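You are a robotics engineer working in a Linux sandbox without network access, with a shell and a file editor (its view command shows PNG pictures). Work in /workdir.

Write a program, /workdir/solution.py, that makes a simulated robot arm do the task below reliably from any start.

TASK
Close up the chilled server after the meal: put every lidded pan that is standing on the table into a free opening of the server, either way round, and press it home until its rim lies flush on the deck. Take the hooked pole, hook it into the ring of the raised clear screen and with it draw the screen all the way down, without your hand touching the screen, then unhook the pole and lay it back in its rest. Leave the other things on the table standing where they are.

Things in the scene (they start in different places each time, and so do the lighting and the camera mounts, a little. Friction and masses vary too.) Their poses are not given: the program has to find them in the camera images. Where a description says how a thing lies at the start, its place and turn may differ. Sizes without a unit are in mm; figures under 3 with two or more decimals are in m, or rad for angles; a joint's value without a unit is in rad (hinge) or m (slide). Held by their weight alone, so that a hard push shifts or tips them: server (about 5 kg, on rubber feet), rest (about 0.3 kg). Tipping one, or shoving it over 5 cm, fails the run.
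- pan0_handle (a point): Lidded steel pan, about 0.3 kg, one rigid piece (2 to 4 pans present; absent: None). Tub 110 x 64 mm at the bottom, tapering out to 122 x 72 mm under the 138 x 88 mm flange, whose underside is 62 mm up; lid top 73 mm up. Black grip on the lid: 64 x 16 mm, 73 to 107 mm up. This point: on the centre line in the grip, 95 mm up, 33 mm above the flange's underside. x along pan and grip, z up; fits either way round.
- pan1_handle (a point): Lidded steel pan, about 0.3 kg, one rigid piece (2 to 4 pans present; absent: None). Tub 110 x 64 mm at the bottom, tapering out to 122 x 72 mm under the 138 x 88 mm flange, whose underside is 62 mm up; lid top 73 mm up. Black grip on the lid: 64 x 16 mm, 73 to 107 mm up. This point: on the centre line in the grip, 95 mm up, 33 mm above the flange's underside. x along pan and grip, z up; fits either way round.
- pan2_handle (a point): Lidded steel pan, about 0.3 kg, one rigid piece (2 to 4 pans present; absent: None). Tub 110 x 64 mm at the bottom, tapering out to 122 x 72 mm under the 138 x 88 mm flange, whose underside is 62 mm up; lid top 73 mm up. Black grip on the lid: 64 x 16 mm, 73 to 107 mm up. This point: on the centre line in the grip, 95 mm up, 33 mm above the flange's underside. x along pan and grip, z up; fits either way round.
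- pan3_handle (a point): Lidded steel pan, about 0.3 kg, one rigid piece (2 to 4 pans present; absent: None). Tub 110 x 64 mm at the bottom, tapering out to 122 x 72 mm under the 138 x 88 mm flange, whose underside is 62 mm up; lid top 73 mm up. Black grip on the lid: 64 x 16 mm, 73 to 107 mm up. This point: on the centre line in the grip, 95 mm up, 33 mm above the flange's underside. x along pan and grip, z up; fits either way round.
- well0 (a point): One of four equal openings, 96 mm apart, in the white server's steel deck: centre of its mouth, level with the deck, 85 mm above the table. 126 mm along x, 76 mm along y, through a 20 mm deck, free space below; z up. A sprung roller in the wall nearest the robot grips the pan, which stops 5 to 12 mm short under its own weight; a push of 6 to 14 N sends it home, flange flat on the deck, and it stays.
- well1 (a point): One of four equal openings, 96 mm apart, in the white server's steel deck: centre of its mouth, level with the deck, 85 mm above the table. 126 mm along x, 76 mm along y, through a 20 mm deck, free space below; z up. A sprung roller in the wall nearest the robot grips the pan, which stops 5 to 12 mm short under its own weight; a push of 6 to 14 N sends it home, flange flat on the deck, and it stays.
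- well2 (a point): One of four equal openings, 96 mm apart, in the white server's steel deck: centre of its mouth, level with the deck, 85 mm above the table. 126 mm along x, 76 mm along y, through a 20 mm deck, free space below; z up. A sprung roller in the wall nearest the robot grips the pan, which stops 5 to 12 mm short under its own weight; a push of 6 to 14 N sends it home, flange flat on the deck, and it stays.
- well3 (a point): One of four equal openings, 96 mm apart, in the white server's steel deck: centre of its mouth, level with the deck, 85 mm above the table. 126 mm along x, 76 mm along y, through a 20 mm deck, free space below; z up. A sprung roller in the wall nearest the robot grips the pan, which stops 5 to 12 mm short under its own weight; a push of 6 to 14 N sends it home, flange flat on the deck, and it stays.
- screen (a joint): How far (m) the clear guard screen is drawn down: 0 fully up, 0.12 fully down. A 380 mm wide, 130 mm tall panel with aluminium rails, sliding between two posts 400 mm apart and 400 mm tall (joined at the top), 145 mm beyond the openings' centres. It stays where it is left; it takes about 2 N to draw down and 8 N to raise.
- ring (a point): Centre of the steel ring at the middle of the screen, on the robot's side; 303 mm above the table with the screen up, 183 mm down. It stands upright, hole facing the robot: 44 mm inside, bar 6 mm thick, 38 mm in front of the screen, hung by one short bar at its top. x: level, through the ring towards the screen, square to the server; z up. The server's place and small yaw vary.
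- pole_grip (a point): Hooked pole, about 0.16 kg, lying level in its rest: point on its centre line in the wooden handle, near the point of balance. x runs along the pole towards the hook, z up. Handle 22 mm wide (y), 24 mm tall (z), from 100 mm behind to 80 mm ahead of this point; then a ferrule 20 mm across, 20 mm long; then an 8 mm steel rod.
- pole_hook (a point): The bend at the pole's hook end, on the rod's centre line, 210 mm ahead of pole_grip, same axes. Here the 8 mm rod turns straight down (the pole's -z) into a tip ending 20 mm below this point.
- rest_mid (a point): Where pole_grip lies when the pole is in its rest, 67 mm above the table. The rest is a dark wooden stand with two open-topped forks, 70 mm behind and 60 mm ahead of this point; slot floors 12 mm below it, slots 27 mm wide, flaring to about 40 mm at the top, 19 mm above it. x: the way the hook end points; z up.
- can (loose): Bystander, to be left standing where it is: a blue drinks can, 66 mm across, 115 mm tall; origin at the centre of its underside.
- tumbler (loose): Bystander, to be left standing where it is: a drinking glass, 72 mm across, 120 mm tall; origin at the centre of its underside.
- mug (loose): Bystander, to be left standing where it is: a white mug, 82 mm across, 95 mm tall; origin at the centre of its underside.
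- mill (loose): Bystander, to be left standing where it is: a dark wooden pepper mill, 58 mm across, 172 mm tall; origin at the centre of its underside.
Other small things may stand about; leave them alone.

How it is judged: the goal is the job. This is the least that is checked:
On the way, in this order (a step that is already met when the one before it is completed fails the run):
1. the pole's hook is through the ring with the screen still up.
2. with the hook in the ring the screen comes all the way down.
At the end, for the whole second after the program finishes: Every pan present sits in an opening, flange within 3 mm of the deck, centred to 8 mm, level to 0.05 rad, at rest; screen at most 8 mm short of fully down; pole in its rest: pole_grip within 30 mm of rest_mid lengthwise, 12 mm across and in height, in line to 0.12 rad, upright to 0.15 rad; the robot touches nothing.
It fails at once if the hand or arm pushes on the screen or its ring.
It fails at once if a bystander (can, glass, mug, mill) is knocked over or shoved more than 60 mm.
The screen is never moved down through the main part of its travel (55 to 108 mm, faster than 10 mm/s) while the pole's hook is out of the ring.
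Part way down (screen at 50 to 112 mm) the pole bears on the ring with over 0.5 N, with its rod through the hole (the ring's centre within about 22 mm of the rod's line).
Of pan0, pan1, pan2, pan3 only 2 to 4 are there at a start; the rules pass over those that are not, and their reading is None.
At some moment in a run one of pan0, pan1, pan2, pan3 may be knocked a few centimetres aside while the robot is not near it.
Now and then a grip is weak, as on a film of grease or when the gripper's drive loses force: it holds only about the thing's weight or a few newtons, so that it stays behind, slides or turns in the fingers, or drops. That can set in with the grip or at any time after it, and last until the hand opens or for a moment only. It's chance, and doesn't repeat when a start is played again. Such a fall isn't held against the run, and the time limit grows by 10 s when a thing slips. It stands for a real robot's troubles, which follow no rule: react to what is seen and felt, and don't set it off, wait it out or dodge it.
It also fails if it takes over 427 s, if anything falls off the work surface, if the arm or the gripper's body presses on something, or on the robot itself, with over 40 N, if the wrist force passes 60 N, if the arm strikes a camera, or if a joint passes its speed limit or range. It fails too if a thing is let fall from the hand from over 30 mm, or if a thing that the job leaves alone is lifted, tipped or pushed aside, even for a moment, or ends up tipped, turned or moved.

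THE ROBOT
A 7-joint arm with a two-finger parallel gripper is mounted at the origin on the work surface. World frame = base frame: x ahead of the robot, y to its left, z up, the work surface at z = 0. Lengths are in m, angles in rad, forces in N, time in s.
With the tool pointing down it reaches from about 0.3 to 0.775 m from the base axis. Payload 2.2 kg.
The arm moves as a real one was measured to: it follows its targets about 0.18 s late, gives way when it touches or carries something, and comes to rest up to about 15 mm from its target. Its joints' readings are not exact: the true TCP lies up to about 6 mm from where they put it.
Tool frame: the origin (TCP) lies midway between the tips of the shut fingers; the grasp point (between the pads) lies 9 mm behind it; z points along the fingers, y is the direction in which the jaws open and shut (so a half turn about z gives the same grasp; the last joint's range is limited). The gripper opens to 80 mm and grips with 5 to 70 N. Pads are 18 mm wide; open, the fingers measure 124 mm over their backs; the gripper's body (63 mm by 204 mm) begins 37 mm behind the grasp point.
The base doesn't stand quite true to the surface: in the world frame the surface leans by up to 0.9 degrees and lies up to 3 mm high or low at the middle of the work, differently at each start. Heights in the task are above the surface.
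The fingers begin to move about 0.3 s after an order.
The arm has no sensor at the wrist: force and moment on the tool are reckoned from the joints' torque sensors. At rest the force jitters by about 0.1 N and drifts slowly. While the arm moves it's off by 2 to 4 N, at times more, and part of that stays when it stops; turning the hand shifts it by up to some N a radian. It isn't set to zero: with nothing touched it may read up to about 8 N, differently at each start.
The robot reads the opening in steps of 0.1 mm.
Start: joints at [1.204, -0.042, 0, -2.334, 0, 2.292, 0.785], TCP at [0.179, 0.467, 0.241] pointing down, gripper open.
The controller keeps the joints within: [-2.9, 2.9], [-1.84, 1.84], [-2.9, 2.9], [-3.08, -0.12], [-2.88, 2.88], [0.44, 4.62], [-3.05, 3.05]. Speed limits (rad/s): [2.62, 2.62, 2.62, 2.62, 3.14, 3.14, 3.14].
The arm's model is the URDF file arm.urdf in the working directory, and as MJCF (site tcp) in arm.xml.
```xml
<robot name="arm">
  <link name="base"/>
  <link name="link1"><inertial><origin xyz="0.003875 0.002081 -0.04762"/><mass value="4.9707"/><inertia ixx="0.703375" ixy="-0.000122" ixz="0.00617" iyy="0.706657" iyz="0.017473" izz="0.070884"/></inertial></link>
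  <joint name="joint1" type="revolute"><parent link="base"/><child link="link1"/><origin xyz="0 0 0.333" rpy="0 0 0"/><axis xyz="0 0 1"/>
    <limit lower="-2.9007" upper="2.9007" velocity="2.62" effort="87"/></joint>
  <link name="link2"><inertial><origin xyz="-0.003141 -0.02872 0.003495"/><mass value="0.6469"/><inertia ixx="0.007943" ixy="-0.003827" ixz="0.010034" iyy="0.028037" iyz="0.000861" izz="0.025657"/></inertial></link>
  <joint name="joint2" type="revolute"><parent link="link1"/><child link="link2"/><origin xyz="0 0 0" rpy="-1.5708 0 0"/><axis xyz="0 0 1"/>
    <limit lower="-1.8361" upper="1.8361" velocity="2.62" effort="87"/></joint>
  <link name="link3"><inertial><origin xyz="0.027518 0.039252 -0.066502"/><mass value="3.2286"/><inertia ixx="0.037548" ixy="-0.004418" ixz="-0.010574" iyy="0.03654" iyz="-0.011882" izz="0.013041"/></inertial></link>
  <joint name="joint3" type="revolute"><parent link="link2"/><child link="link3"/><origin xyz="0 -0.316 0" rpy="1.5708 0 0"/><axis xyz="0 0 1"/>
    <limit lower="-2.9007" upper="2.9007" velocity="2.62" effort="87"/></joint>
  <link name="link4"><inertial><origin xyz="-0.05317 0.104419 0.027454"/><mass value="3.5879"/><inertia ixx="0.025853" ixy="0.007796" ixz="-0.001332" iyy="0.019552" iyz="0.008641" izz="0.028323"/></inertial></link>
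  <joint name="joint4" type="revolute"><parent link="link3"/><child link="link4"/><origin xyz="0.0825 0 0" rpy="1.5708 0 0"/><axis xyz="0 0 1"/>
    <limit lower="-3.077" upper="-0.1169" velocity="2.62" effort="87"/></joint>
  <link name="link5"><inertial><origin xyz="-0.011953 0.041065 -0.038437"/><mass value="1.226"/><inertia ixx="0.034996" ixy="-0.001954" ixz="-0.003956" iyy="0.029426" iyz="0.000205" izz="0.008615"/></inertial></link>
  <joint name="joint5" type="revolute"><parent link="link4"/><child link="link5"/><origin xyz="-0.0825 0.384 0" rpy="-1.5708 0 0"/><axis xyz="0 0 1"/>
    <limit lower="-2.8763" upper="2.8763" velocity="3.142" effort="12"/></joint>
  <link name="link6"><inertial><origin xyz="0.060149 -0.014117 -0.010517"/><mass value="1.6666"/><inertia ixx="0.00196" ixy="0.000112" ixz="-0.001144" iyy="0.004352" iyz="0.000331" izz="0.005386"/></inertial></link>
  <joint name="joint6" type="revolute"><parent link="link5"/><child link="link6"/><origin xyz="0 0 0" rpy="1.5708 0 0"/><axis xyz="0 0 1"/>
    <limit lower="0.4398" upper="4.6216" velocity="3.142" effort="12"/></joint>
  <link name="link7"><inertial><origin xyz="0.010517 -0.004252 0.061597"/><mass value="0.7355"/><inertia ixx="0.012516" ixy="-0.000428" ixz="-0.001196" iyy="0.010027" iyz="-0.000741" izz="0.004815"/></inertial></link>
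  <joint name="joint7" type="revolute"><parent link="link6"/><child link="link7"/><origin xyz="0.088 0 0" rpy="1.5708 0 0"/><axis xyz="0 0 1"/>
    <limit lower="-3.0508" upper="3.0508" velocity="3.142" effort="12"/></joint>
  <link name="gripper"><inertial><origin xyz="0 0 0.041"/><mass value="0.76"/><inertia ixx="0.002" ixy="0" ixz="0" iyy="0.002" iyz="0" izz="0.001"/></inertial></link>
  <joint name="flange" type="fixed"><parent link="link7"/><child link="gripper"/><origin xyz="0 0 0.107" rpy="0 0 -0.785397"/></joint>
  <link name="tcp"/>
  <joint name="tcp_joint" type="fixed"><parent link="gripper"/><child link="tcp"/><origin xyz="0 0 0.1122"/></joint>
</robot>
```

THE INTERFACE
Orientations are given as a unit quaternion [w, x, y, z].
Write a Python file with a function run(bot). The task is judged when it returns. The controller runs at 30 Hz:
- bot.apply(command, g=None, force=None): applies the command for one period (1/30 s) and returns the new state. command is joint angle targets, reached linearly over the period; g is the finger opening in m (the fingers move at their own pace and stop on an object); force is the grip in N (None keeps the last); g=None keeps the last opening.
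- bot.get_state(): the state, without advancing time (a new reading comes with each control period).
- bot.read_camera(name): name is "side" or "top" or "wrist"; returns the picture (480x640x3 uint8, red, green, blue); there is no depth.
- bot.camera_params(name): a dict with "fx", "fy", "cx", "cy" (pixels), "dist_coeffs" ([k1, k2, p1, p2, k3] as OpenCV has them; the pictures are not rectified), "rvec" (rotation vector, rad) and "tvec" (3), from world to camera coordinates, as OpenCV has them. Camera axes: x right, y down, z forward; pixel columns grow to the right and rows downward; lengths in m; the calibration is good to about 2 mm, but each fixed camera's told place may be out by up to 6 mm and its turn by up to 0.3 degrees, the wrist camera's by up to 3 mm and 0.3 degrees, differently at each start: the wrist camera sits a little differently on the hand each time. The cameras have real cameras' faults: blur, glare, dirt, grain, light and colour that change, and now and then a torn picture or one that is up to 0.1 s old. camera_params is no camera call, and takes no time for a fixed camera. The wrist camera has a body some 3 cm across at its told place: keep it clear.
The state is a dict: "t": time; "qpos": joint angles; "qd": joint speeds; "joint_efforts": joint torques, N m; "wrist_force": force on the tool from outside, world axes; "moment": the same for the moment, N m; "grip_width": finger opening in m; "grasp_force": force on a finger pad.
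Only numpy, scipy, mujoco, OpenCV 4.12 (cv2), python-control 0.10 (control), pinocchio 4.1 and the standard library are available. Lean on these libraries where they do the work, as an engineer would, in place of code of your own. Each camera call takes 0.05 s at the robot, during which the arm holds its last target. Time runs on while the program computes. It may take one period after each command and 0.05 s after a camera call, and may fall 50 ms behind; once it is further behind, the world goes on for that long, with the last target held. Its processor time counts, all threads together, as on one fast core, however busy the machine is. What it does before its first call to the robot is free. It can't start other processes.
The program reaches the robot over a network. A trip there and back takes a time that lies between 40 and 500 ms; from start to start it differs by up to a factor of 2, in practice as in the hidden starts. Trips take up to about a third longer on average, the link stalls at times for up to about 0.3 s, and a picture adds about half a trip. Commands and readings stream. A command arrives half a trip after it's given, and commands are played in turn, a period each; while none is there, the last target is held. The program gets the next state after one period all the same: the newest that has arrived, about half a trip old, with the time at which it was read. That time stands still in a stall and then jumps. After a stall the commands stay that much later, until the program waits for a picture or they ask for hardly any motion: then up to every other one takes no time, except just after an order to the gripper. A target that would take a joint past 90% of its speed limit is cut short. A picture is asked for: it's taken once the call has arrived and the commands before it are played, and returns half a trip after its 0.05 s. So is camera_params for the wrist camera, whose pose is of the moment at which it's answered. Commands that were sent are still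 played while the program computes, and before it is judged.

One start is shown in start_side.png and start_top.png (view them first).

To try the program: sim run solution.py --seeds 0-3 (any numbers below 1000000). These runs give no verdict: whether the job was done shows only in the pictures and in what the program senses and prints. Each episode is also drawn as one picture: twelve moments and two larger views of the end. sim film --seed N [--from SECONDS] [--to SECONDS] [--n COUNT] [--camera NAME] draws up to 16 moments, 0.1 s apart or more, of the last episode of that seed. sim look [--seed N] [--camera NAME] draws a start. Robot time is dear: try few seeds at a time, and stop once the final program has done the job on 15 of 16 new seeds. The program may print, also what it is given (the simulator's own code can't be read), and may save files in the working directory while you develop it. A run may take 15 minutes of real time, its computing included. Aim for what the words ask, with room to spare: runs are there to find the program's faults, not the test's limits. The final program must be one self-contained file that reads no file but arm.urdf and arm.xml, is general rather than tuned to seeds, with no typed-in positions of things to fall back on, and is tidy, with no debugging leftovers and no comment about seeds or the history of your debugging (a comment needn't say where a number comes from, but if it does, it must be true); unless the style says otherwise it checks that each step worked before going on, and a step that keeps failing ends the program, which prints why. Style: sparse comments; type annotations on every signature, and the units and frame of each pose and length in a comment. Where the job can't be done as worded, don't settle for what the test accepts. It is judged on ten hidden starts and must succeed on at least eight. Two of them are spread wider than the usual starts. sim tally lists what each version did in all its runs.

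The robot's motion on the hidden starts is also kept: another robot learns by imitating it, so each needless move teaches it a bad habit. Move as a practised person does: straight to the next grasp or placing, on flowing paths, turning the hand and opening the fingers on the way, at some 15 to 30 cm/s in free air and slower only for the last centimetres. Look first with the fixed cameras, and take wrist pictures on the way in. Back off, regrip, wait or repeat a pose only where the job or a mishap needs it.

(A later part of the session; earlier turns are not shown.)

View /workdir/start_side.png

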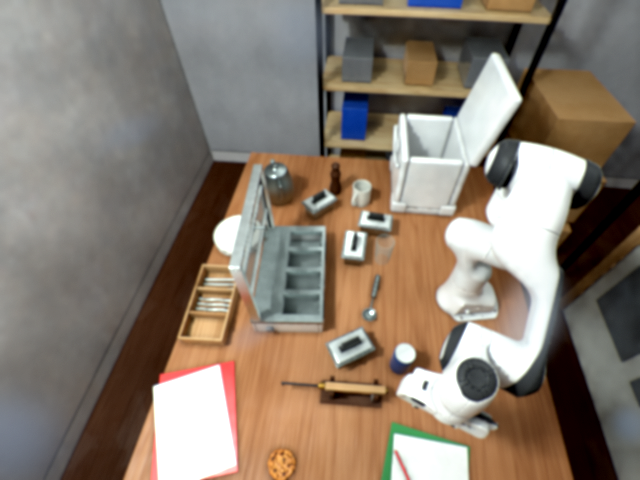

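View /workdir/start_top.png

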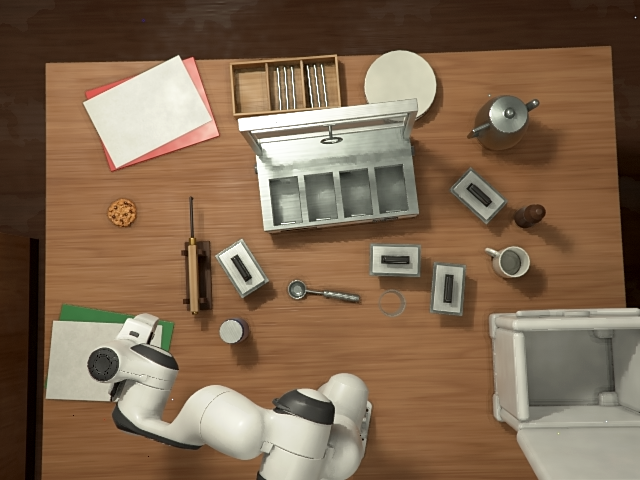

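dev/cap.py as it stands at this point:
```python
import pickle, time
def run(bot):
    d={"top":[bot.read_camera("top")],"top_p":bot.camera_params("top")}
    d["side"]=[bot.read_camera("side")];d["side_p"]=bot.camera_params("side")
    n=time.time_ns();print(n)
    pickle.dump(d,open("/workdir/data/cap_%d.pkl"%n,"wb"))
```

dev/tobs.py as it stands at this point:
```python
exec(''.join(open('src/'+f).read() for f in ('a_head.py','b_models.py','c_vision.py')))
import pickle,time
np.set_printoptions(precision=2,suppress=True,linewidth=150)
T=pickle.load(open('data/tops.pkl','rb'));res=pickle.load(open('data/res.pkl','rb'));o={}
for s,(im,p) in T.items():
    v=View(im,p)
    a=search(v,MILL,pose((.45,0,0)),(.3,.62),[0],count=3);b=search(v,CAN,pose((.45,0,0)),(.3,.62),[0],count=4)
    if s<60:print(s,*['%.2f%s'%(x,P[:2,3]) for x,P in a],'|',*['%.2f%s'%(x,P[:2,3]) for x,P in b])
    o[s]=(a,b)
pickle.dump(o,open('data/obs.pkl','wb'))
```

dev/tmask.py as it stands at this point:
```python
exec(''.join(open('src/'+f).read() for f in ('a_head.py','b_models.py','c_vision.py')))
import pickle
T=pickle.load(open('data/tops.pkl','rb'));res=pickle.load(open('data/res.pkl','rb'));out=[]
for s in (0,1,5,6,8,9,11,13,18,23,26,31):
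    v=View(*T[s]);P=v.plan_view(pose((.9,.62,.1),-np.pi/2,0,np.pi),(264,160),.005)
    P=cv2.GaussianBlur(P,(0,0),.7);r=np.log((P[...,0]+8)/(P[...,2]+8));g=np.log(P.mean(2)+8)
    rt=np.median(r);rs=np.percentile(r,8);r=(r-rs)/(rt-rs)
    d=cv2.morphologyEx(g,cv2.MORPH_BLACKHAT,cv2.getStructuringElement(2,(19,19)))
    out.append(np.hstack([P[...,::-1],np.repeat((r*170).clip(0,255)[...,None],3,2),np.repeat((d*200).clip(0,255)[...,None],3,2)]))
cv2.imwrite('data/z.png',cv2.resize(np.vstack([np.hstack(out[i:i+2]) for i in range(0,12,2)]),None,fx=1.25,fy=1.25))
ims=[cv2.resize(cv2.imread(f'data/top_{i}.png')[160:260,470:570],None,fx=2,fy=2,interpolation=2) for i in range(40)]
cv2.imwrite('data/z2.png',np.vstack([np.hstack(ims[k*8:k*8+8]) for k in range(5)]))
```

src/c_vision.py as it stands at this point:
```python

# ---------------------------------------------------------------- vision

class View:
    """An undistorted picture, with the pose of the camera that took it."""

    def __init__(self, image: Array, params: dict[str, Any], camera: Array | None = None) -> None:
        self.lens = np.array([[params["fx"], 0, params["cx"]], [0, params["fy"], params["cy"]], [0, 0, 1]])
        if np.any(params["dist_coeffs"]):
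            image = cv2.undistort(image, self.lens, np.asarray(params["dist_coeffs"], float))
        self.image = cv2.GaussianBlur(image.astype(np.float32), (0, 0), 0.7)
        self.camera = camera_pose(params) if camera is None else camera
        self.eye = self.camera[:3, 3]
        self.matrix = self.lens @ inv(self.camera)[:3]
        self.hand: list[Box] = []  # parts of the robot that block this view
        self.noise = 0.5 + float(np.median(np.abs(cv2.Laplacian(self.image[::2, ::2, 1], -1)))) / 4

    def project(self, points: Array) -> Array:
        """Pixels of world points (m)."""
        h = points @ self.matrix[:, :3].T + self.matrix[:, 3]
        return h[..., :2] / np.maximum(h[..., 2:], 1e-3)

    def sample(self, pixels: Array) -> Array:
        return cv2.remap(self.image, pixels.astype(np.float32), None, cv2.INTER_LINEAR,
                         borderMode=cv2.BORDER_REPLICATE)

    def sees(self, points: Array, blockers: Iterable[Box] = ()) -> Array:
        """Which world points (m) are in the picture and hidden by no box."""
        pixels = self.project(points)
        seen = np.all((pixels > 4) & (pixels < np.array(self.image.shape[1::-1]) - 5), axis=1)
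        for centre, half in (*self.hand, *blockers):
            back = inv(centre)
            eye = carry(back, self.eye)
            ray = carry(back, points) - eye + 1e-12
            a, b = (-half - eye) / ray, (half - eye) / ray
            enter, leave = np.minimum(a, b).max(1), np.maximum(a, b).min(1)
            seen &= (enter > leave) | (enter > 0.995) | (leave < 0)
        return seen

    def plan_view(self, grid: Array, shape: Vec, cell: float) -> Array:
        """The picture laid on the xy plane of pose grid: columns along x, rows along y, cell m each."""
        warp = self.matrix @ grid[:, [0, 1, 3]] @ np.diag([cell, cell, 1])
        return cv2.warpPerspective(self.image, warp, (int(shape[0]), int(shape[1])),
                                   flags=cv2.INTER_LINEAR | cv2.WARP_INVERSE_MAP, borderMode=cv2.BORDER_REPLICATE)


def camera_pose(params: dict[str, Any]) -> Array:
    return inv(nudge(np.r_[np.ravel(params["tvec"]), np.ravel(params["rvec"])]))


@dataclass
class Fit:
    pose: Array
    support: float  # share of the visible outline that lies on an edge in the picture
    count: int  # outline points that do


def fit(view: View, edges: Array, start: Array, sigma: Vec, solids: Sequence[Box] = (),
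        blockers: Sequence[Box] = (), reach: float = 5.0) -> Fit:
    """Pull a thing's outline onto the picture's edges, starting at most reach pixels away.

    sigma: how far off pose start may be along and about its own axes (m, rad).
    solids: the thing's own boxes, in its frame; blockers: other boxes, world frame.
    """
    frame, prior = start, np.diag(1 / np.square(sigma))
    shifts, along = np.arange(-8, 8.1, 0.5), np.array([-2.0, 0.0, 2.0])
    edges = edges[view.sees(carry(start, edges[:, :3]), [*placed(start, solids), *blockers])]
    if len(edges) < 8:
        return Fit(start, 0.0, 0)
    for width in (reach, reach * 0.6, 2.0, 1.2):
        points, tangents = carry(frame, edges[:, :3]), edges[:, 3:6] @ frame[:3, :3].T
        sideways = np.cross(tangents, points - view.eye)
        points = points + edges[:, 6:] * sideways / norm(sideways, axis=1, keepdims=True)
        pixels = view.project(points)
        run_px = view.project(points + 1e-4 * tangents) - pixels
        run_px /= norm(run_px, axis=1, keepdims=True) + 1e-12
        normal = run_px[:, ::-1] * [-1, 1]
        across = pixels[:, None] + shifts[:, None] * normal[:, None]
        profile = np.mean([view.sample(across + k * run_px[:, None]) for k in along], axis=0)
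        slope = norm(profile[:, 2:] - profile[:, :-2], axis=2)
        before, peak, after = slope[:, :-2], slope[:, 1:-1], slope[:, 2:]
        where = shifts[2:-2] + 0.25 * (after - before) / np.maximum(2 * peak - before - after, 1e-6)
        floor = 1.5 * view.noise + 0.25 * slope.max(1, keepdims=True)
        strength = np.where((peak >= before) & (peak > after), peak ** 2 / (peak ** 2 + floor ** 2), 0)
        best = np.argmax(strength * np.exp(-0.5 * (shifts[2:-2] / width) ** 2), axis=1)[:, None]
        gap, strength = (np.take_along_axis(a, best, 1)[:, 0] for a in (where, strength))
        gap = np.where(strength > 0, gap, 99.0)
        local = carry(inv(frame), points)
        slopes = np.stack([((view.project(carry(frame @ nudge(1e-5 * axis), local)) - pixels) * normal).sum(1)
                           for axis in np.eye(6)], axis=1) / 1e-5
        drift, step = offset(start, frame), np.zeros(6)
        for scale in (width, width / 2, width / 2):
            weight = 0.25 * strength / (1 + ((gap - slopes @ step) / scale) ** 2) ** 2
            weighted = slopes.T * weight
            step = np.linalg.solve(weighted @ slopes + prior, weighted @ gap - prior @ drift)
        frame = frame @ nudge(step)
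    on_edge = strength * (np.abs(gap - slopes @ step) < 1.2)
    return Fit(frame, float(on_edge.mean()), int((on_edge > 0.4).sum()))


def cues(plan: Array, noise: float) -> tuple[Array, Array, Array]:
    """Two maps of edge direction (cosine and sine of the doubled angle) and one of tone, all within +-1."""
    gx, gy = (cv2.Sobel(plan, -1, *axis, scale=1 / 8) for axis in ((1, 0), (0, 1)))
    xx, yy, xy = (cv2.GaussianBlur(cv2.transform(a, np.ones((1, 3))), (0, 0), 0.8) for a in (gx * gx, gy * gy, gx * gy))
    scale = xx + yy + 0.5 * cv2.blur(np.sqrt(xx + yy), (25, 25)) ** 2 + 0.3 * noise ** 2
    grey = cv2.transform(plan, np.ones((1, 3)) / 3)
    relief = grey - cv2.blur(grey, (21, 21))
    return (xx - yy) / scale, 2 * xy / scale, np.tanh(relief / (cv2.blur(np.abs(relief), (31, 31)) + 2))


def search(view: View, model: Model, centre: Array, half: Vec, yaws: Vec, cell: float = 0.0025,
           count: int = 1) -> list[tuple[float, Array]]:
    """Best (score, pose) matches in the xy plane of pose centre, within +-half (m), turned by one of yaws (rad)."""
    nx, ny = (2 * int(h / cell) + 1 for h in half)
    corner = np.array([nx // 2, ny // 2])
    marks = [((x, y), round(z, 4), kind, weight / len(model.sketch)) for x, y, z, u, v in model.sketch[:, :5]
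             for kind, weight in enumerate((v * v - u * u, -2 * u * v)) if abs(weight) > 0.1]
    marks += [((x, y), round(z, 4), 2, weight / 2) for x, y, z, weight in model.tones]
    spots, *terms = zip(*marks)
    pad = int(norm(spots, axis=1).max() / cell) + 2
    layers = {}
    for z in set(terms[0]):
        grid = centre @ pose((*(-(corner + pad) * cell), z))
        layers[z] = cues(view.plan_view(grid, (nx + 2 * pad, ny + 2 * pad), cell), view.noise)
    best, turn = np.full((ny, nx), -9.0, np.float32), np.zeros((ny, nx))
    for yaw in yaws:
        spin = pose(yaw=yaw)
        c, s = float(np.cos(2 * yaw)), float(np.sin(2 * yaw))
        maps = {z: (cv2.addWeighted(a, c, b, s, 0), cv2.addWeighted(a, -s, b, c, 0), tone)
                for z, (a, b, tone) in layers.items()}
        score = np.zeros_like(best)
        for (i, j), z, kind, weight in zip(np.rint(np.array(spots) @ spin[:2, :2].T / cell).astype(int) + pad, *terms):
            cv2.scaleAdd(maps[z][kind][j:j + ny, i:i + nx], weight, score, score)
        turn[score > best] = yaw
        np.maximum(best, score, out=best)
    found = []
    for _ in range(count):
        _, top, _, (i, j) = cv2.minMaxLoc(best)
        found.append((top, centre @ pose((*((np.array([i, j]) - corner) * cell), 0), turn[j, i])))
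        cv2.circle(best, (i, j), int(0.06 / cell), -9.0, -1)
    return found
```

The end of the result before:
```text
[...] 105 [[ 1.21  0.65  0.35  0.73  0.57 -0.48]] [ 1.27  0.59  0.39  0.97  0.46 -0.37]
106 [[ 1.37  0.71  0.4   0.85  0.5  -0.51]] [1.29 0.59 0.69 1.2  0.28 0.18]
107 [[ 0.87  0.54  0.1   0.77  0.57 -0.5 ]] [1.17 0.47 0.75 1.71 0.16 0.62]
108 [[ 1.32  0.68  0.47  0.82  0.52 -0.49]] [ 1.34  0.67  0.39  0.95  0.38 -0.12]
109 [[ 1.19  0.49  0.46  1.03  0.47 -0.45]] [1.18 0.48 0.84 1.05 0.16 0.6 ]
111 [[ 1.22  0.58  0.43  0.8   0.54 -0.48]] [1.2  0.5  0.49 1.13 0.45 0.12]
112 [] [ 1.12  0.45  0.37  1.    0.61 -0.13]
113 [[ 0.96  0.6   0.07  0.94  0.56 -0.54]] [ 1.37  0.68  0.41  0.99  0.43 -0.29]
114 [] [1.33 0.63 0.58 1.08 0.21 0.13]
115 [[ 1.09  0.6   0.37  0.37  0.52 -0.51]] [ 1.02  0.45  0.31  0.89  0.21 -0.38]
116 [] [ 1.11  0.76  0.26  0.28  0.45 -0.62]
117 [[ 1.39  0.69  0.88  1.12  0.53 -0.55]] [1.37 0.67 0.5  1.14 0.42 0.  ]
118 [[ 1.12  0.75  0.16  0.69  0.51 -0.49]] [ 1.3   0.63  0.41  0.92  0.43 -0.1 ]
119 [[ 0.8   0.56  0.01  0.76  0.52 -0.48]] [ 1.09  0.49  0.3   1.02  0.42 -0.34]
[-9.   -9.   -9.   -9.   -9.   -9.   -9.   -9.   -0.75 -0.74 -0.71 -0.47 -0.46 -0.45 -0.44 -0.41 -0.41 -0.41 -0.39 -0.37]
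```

```bash
cd /workdir; sim run dev/cap.py --seeds 4-39 > data/caplog.txt; grep -c ran data/caplog.txt; grep ran data/caplog.txt | head -3; python - <<'E'
import re,pickle,glob
t=open('data/caplog.txt').read();C={}
for s,n in re.findall(r'seed (\d+): ran.*?printed:\s+(\d+)',t,re.S):C[int(s)]=pickle.load(open(f'data/cap_{n}.pkl','rb'))
for s,f in zip((3,2,1,0),sorted(glob.glob('data/cap_*'))):C[s]=pickle.load(open(f,'rb'))
pickle.dump(C,open('data/pairs.pkl','wb'));print(len(C))
E
cat > dev/tmill.py <<'E'
exec(''.join(open('src/'+f).read() for f in ('a_head.py','b_models.py','c_vision.py')))
import pickle,time
np.set_printoptions(precision=2,suppress=True,linewidth=150)
C=pickle.load(open('data/pairs.pkl','rb'))
MILL_PROFILE=((0.015,0.028),(0.045,0.024),(0.075,0.024),(0.1,0.026),(0.125,0.02),(0.148,0.021))
def mill(views):
    X,Y=np.meshgrid(np.arange(.2,.8,.005),np.arange(-.65,.6,.005));sc=[]
    for v in views:
        g=np.log(v.image[...,1]+10);red=np.log((v.image[...,0]+10)/(v.image[...,2]+10))
        f=lambda P:cv2.remap(g,v.project(P).astype('f4'),None,1,borderMode=1)
        ray=np.stack([X-v.eye[0],Y-v.eye[1],0*X],-1);ray/=norm(ray,axis=-1,keepdims=True)+1e-9;side=ray[...,[1,0,2]]*[-1,1,0]
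        s=0
        for z,r in MILL_PROFILE:
            P=np.stack([X,Y,X*0+z],-1)
            core=np.maximum(f(P+side*r*.55),f(P-side*r*.55));rim=np.minimum(f(P+side*(r+.009)),f(P-side*(r+.009)))
            s=s+np.tanh((rim-core)/.25)
        P[...,2]=.172;s=s+np.tanh((f(P+ray*.025)-core)/.25)
        sc.append(s/7)
    return X,Y,sc
out=[]
for s in sorted(C):
    D=C[s];V=[View(D[c][0],D[c+'_p']) for c in('top','side')];t=time.process_time();X,Y,sc=mill(V);t=time.process_time()-t
    S=sc[0]+cv2.dilate(sc[1],np.ones((5,5)));r=[]
    for k in range(2):
        _,m,_,(i,j)=cv2.minMaxLoc(S);r.append((m,sc[0][j,i],X[j,i],Y[j,i]));cv2.circle(S,(i,j),14,-9,-1)
    print(s,np.array(r).ravel(),round(t,2));row=[]
    for v in V:
        P=np.array([[*r[0][2:],0],[*r[0][2:],.172]]);u=v.project(P);c=u.mean(0).astype(int);im=v.image.clip(0,255).astype('uint8')[...,::-1].copy()
        for x in u:cv2.circle(im,tuple(x.round().astype(int)),1,(0,255,0),-1)
        row.append(cv2.resize(cv2.getRectSubPix(im,(60,80),tuple(map(float,c))),None,fx=2,fy=2))
    out.append(np.hstack(row))
cv2.imwrite('data/z.png',np.vstack([np.hstack(out[i:i+8]) for i in range(0,40,8)]))
E
python dev/tmill.py
```

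View /workdir/data/z.png

```text
36
seed 4: ran (2.34 s)
seed 5: ran (2.28 s)
seed 6: ran (2.28 s)
40
0 [ 1.89  0.95  0.53 -0.49  1.09  0.48  0.27 -0.46] 0.05
1 [ 1.8   0.82  0.57 -0.46  1.22  0.62  0.54  0.22] 0.04
2 [ 1.3   0.45  0.55 -0.49  1.14  0.65  0.32  0.07] 0.04
3 [ 1.47  0.65  0.24  0.24  1.41  0.54  0.49 -0.5 ] 0.04
4 [ 1.56  0.57  0.53 -0.52  1.14  0.57  0.31  0.07] 0.04
5 [ 1.66  0.84  0.57 -0.51  0.99  0.54  0.31  0.02] 0.04
6 [ 1.91  0.93  0.51  0.08  1.49  0.75  0.43 -0.43] 0.04
7 [ 1.65  0.73  0.53 -0.53  1.61  0.83  0.36 -0.19] 0.04
8 [ 1.82  0.83  0.58 -0.47  1.28  0.67  0.35  0.28] 0.04
9 [ 1.73  0.87  0.56 -0.52  1.4   0.56  0.28 -0.52] 0.04
10 [ 1.87  0.94  0.58 -0.49  1.18  0.23  0.29  0.27] 0.04
11 [ 1.36  0.44  0.51 -0.55  0.86  0.24  0.72 -0.43] 0.05
12 [ 1.97  0.98  0.54 -0.47  1.7   0.81  0.28  0.35] 0.05
13 [ 1.52  0.52  0.56 -0.47  1.5   0.76  0.29 -0.54] 0.05
14 [ 1.95  0.95  0.54 -0.48  1.28  0.9   0.29  0.22] 0.04
15 [ 2.    1.    0.5  -0.5   1.34  0.7   0.51  0.13] 0.04
16 [ 1.94  0.95  0.58 -0.52  1.77  0.86  0.3   0.32] 0.04
17 [ 1.14  0.39  0.29  0.27  1.13  0.83  0.5  -0.51] 0.04
18 [ 1.38  0.53  0.59 -0.53  1.3   0.7   0.52  0.18] 0.04
19 [ 1.99  0.99  0.52 -0.49  1.23  0.31  0.33  0.36] 0.04
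20 [ 1.67  0.68  0.54 -0.54  1.26  0.77  0.49 -0.13] 0.04
21 [ 1.86  0.86  0.53 -0.49  1.2   0.89  0.25  0.28] 0.04
22 [ 1.56  0.87  0.5   0.2   1.52  0.91  0.54 -0.42] 0.04
23 [ 1.93  0.94  0.58 -0.49  1.71  0.9   0.37  0.23] 0.04
24 [ 1.77  0.77  0.54 -0.5   1.14  0.7   0.31  0.08] 0.04
25 [ 1.99  0.99  0.58 -0.5   1.61  0.74  0.35  0.16] 0.04
26 [ 1.38  0.65  0.5  -0.5   1.12  0.76  0.3   0.02] 0.04
27 [ 1.7   0.78  0.56 -0.45  1.05  0.79  0.27  0.21] 0.04
28 [ 1.93  0.98  0.58 -0.52  1.3   0.82  0.34  0.03] 0.05
29 [ 1.73  0.96  0.5   0.19  1.28  0.56  0.51 -0.51] 0.05
30 [ 1.98  0.99  0.55 -0.48  0.97  0.67  0.53 -0.4 ] 0.05
31 [ 1.31  0.36  0.52 -0.46  0.93  0.88  0.56 -0.26] 0.04
32 [ 1.36  0.44  0.55 -0.48  1.06  0.74  0.44 -0.14] 0.04
33 [ 1.38  0.68  0.54 -0.52  1.23  0.91  0.49  0.16] 0.04
34 [ 1.99  1.    0.53 -0.54  1.55  0.72  0.49  0.06] 0.04
35 [ 1.46  0.54  0.55 -0.52  1.33  0.51  0.48  0.18] 0.04
36 [ 1.77  0.81  0.51 -0.53  1.52  0.93  0.35  0.14] 0.04
37 [ 1.68  0.79  0.54 -0.5   1.03  0.5   0.55 -0.61] 0.04
38 [ 1.97  0.98  0.53 -0.49  1.2   0.84  0.34  0.21] 0.04
39 [ 1.95  0.99  0.55 -0.54  1.62  0.83  0.36  0.08] 0.05
```

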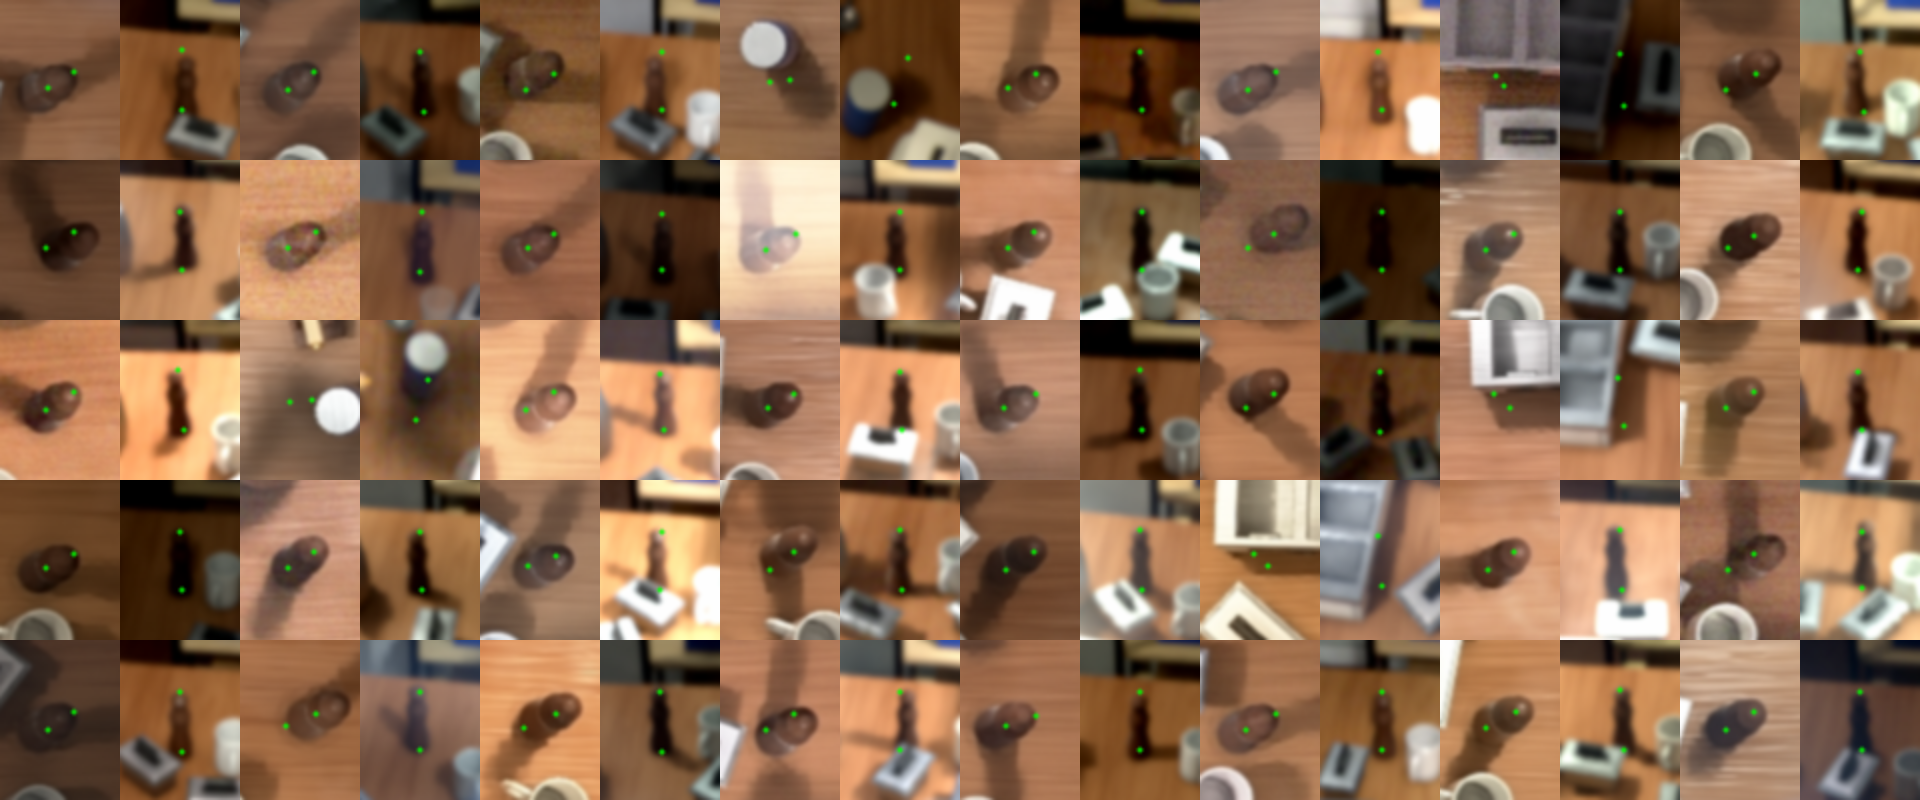

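```bash
cd /workdir; sed -i 's/cv2.circle(best, (i, j), int(0.06 \/ cell), -9.0, -1)/cv2.circle(best, (i, j), int(0.7 * pad), -9.0, -1)/' src/c_vision.py; cat > dev/tmill2.py <<'E'
exec(''.join(open('src/'+f).read() for f in ('a_head.py','b_models.py','c_vision.py')))
import pickle,time
np.set_printoptions(precision=2,suppress=True,linewidth=150)
C=pickle.load(open('data/pairs.pkl','rb'))
MILL_PROFILE=((0.045,0.024),(0.075,0.024),(0.1,0.026),(0.125,0.02),(0.148,0.021))
def upright(v,feet):
        f=lambda P:np.log(v.sample(v.project(P))[...,:2].mean(-1)+10)
        ray=(feet-v.eye)*[1,1,0];ray/=norm(ray,axis=-1,keepdims=True);side=ray[...,[1,0,2]]*[-1,1,0]
        s=0
        for z,r in MILL_PROFILE:
            P=feet+[0,0,z]
            core=np.maximum(f(P+side*r*.5),f(P-side*r*.5));rim=np.minimum(f(P+side*(r+.012)),f(P-side*(r+.012)))
            s=s+np.tanh((rim-core)/.25)
        s=s+np.tanh((f(feet+[0,0,.172]+ray*.04)-core)/.25)
        return s/6
out=[]
G=np.array([(a,b,0) for a in np.arange(-2,3)*.006 for b in np.arange(-2,3)*.008])
for s in sorted(C):
    D=C[s];V=[View(D[c][0],D[c+'_p']) for c in('top','side')];t=time.process_time()
    a=search(V[0],MILL,pose((.45,0,0)),(.3,.62),[0],count=60);feet=np.array([P[:3,3] for _,P in a]);c=np.array([x for x,_ in a])
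    u=upright(V[1],feet[:,None]+G).max(1);w=upright(V[0],feet[:,None]+G*.3).max(1);S=2*c+u+.5*w;o=np.argsort(-S)
    r=np.c_[S,c,u,w,feet[:,:2]][o];far=norm(r[:,4:]-r[0,4:],axis=1)>.07
    print(s,o[0],r[0],r[far][0],round(time.process_time()-t,2));row=[]
    for v in V:
        P=np.array([[*r[0][4:],0],[*r[0][4:],.172]]);u=v.project(P);c=u.mean(0).astype(int);im=v.image.clip(0,255).astype('uint8')[...,::-1].copy()
        for x in u:cv2.circle(im,tuple(x.round().astype(int)),1,(0,255,0),-1)
        row.append(cv2.resize(cv2.getRectSubPix(im,(60,80),tuple(map(float,c))),None,fx=2,fy=2))
    out.append(np.hstack(row))
cv2.imwrite('data/z.png',np.vstack([np.hstack(out[i:i+8]) for i in range(0,40,8)]))
E
python dev/tmill2.py
cat > dev/stats.py <<'E'
exec(''.join(open('src/'+f).read() for f in ('a_head.py','b_models.py','c_vision.py')))
import pickle
import matplotlib;matplotlib.use('Agg');import matplotlib.pyplot as plt
T=pickle.load(open('data/tops.pkl','rb'));res=pickle.load(open('data/res.pkl','rb'));ob=pickle.load(open('data/obs.pkl','rb'))
f,a=plt.subplots(2,2,figsize=(18,14));a=a.ravel()
for s in T:
    S=res[s][0][0][1];pole=res[s][2][0][1];can=ob[s][1][0][1];c=carry(inv(pole),can[:3,3]);a[0].plot(c[0],c[1],'b.');a[0].text(c[0],c[1],str(s))
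    m=[P for _,P in search(View(*T[s]),MILL,pose((.54,-.51,0)),(.06,.06),[0])][0]
    for P,k in((S,'k'),(pole,'g'),(can,'b'),(m,'m')):a[2].plot(P[0,3],P[1,3],k+'.')
    for sc,P in res[s][1]:
        if sc>.95:
            c=abs(carry(inv(P),m[:3,3]));a[1].plot(c[0],c[1],'b.');a[2].plot(P[0,3],P[1,3],'r.');c=carry(inv(S),P[:3,3]);a[3].plot(c[0],c[1],'r.')
    c=carry(inv(S),pole[:3,3]);a[3].plot(c[0],c[1],'g.')
a[1].axis([0,.25,0,.25])
for x in a:x.grid();x.set_aspect('equal')
plt.tight_layout();plt.savefig('data/z2.png',dpi=80)
print(np.percentile([yaw_of(res[s][0][0][1]) for s in T],[0,100]),np.percentile([yaw_of(res[s][2][0][1]) for s in T],[0,100]))
E
python dev/stats.py
```

View /workdir/data/z.png

View /workdir/data/z2.png

```text
0 1 [ 2.73  0.65  0.95  0.96  0.53 -0.49] [ 1.57  0.53  0.05  0.94  0.46 -0.04] 0.03
1 1 [ 2.67  0.62  1.    0.87  0.57 -0.46] [1.85 0.34 0.71 0.92 0.54 0.22] 0.03
2 6 [ 2.03  0.51  0.87  0.28  0.57 -0.5 ] [ 1.96  0.72  0.54 -0.02  0.33  0.1 ] 0.03
3 9 [ 1.67  0.43  0.87 -0.11  0.62  0.16] [1.66 0.46 0.63 0.21 0.33 0.04] 0.03
4 0 [ 2.39  0.64  0.89  0.44  0.52 -0.54] [1.65 0.46 0.45 0.58 0.58 0.1 ] 0.03
5 1 [ 2.67  0.67  0.93  0.82  0.56 -0.5 ] [2.21 0.88 0.23 0.42 0.32 0.1 ] 0.03
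6 10 [2.25 0.4  0.99 0.9  0.51 0.07] [ 2.12  0.62  0.87  0.02  0.52 -0.54] 0.03
7 2 [ 2.1   0.53  0.71  0.69  0.55 -0.56] [1.93 0.32 0.81 0.96 0.33 0.2 ] 0.02
8 3 [ 2.56  0.61  1.    0.68  0.57 -0.49] [ 2.03  0.65  0.23  1.    0.65 -0.12] 0.03
9 0 [ 2.59  0.62  0.89  0.92  0.55 -0.52] [2.02 0.59 0.36 0.94 0.6  0.23] 0.03
10 1 [ 2.74  0.65  0.98  0.92  0.57 -0.48] [ 1.86  0.48  0.43  0.95  0.59 -0.22] 0.03
11 0 [ 2.55  0.68  1.    0.38  0.5  -0.54] [1.63 0.46 0.67 0.07 0.48 0.1 ] 0.03
12 0 [ 2.83  0.67  1.    0.99  0.54 -0.48] [1.88 0.29 0.91 0.76 0.27 0.34] 0.03
13 1 [ 2.34  0.59  1.    0.32  0.57 -0.5 ] [1.94 0.76 0.27 0.29 0.33 0.1 ] 0.03
14 1 [ 2.75  0.63  1.    0.97  0.54 -0.48] [1.91 0.57 0.36 0.83 0.29 0.18] 0.03
15 0 [ 3.06  0.78  1.    1.    0.51 -0.52] [1.9  0.29 0.85 0.95 0.52 0.21] 0.02
16 2 [ 2.89  0.71  1.    0.96  0.58 -0.52] [2.21 0.39 0.97 0.94 0.3  0.32] 0.03
17 3 [ 2.05  0.52  0.7   0.62  0.49 -0.5 ] [ 1.61  0.43  0.37  0.79  0.64 -0.04] 0.03
18 1 [ 2.1   0.61  0.69  0.39  0.58 -0.54] [ 1.46  0.68  0.2  -0.2   0.32  0.1 ] 0.02
19 1 [ 3.09  0.8   1.    1.    0.51 -0.49] [2.25 0.85 0.22 0.66 0.33 0.1 ] 0.03
20 1 [ 2.64  0.63  1.    0.76  0.53 -0.53] [ 1.71  0.43  0.39  0.9   0.48 -0.13] 0.02
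21 1 [ 2.75  0.69  0.98  0.76  0.55 -0.5 ] [2.25 0.55 0.65 0.97 0.53 0.17] 0.03
22 3 [ 2.21  0.56  0.92  0.36  0.56 -0.47] [1.93 0.38 0.83 0.69 0.62 0.19] 0.02
23 0 [ 2.87  0.7   0.99  0.95  0.58 -0.49] [2.46 0.5  0.98 0.94 0.38 0.24] 0.03
24 1 [ 2.78  0.72  1.    0.69  0.53 -0.49] [2.   0.73 0.42 0.25 0.31 0.1 ] 0.03
25 0 [ 2.99  0.75  1.    0.99  0.58 -0.51] [ 2.26  0.48  0.94  0.73  0.47 -0.16] 0.02
26 0 [ 2.63  0.72  0.92  0.52  0.49 -0.52] [ 1.8   0.4   0.88  0.23  0.47 -0.09] 0.03
27 9 [ 2.18  0.4   0.93  0.89  0.56 -0.45] [ 1.6   0.37  0.51  0.69  0.37 -0.39] 0.03
28 2 [ 2.75  0.64  0.98  0.99  0.58 -0.53] [1.65 0.39 0.41 0.88 0.34 0.02] 0.03
29 1 [ 2.09  0.57  0.84  0.24  0.53 -0.52] [2.07 0.35 0.89 0.97 0.5  0.18] 0.03
30 0 [ 3.07  0.79  0.99  0.99  0.55 -0.49] [ 2.01  0.43  0.71  0.85  0.53 -0.4 ] 0.03
31 1 [ 2.08  0.54  0.98  0.04  0.53 -0.49] [ 1.48  0.27  0.67  0.53  0.48 -0.42] 0.03
32 1 [ 2.35  0.57  0.98  0.47  0.54 -0.47] [1.89 0.76 0.32 0.12 0.32 0.11] 0.03
33 1 [ 2.19  0.64  0.48  0.84  0.55 -0.55] [1.91 0.64 0.46 0.35 0.32 0.1 ] 0.03
34 1 [ 2.64  0.74  0.67  1.    0.55 -0.56] [ 2.07  0.79  0.5  -0.03  0.32  0.1 ] 0.03
35 0 [ 2.39  0.66  0.86  0.42  0.54 -0.54] [2.14 0.53 0.78 0.61 0.27 0.36] 0.03
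36 1 [ 2.56  0.59  0.99  0.78  0.51 -0.52] [2.42 0.57 0.81 0.94 0.35 0.14] 0.03
37 0 [ 2.7   0.68  0.98  0.72  0.53 -0.49] [ 1.72  0.49  0.27  0.93  0.62 -0.1 ] 0.03
38 0 [ 2.85  0.68  1.    0.99  0.54 -0.5 ] [ 1.75  0.5   0.28  0.95  0.41 -0.45] 0.03
39 0 [ 2.95  0.73  0.99  0.99  0.55 -0.54] [1.86 0.35 0.69 0.94 0.36 0.07] 0.03
[-0.1  0.1] [-0.02  0.34]
```

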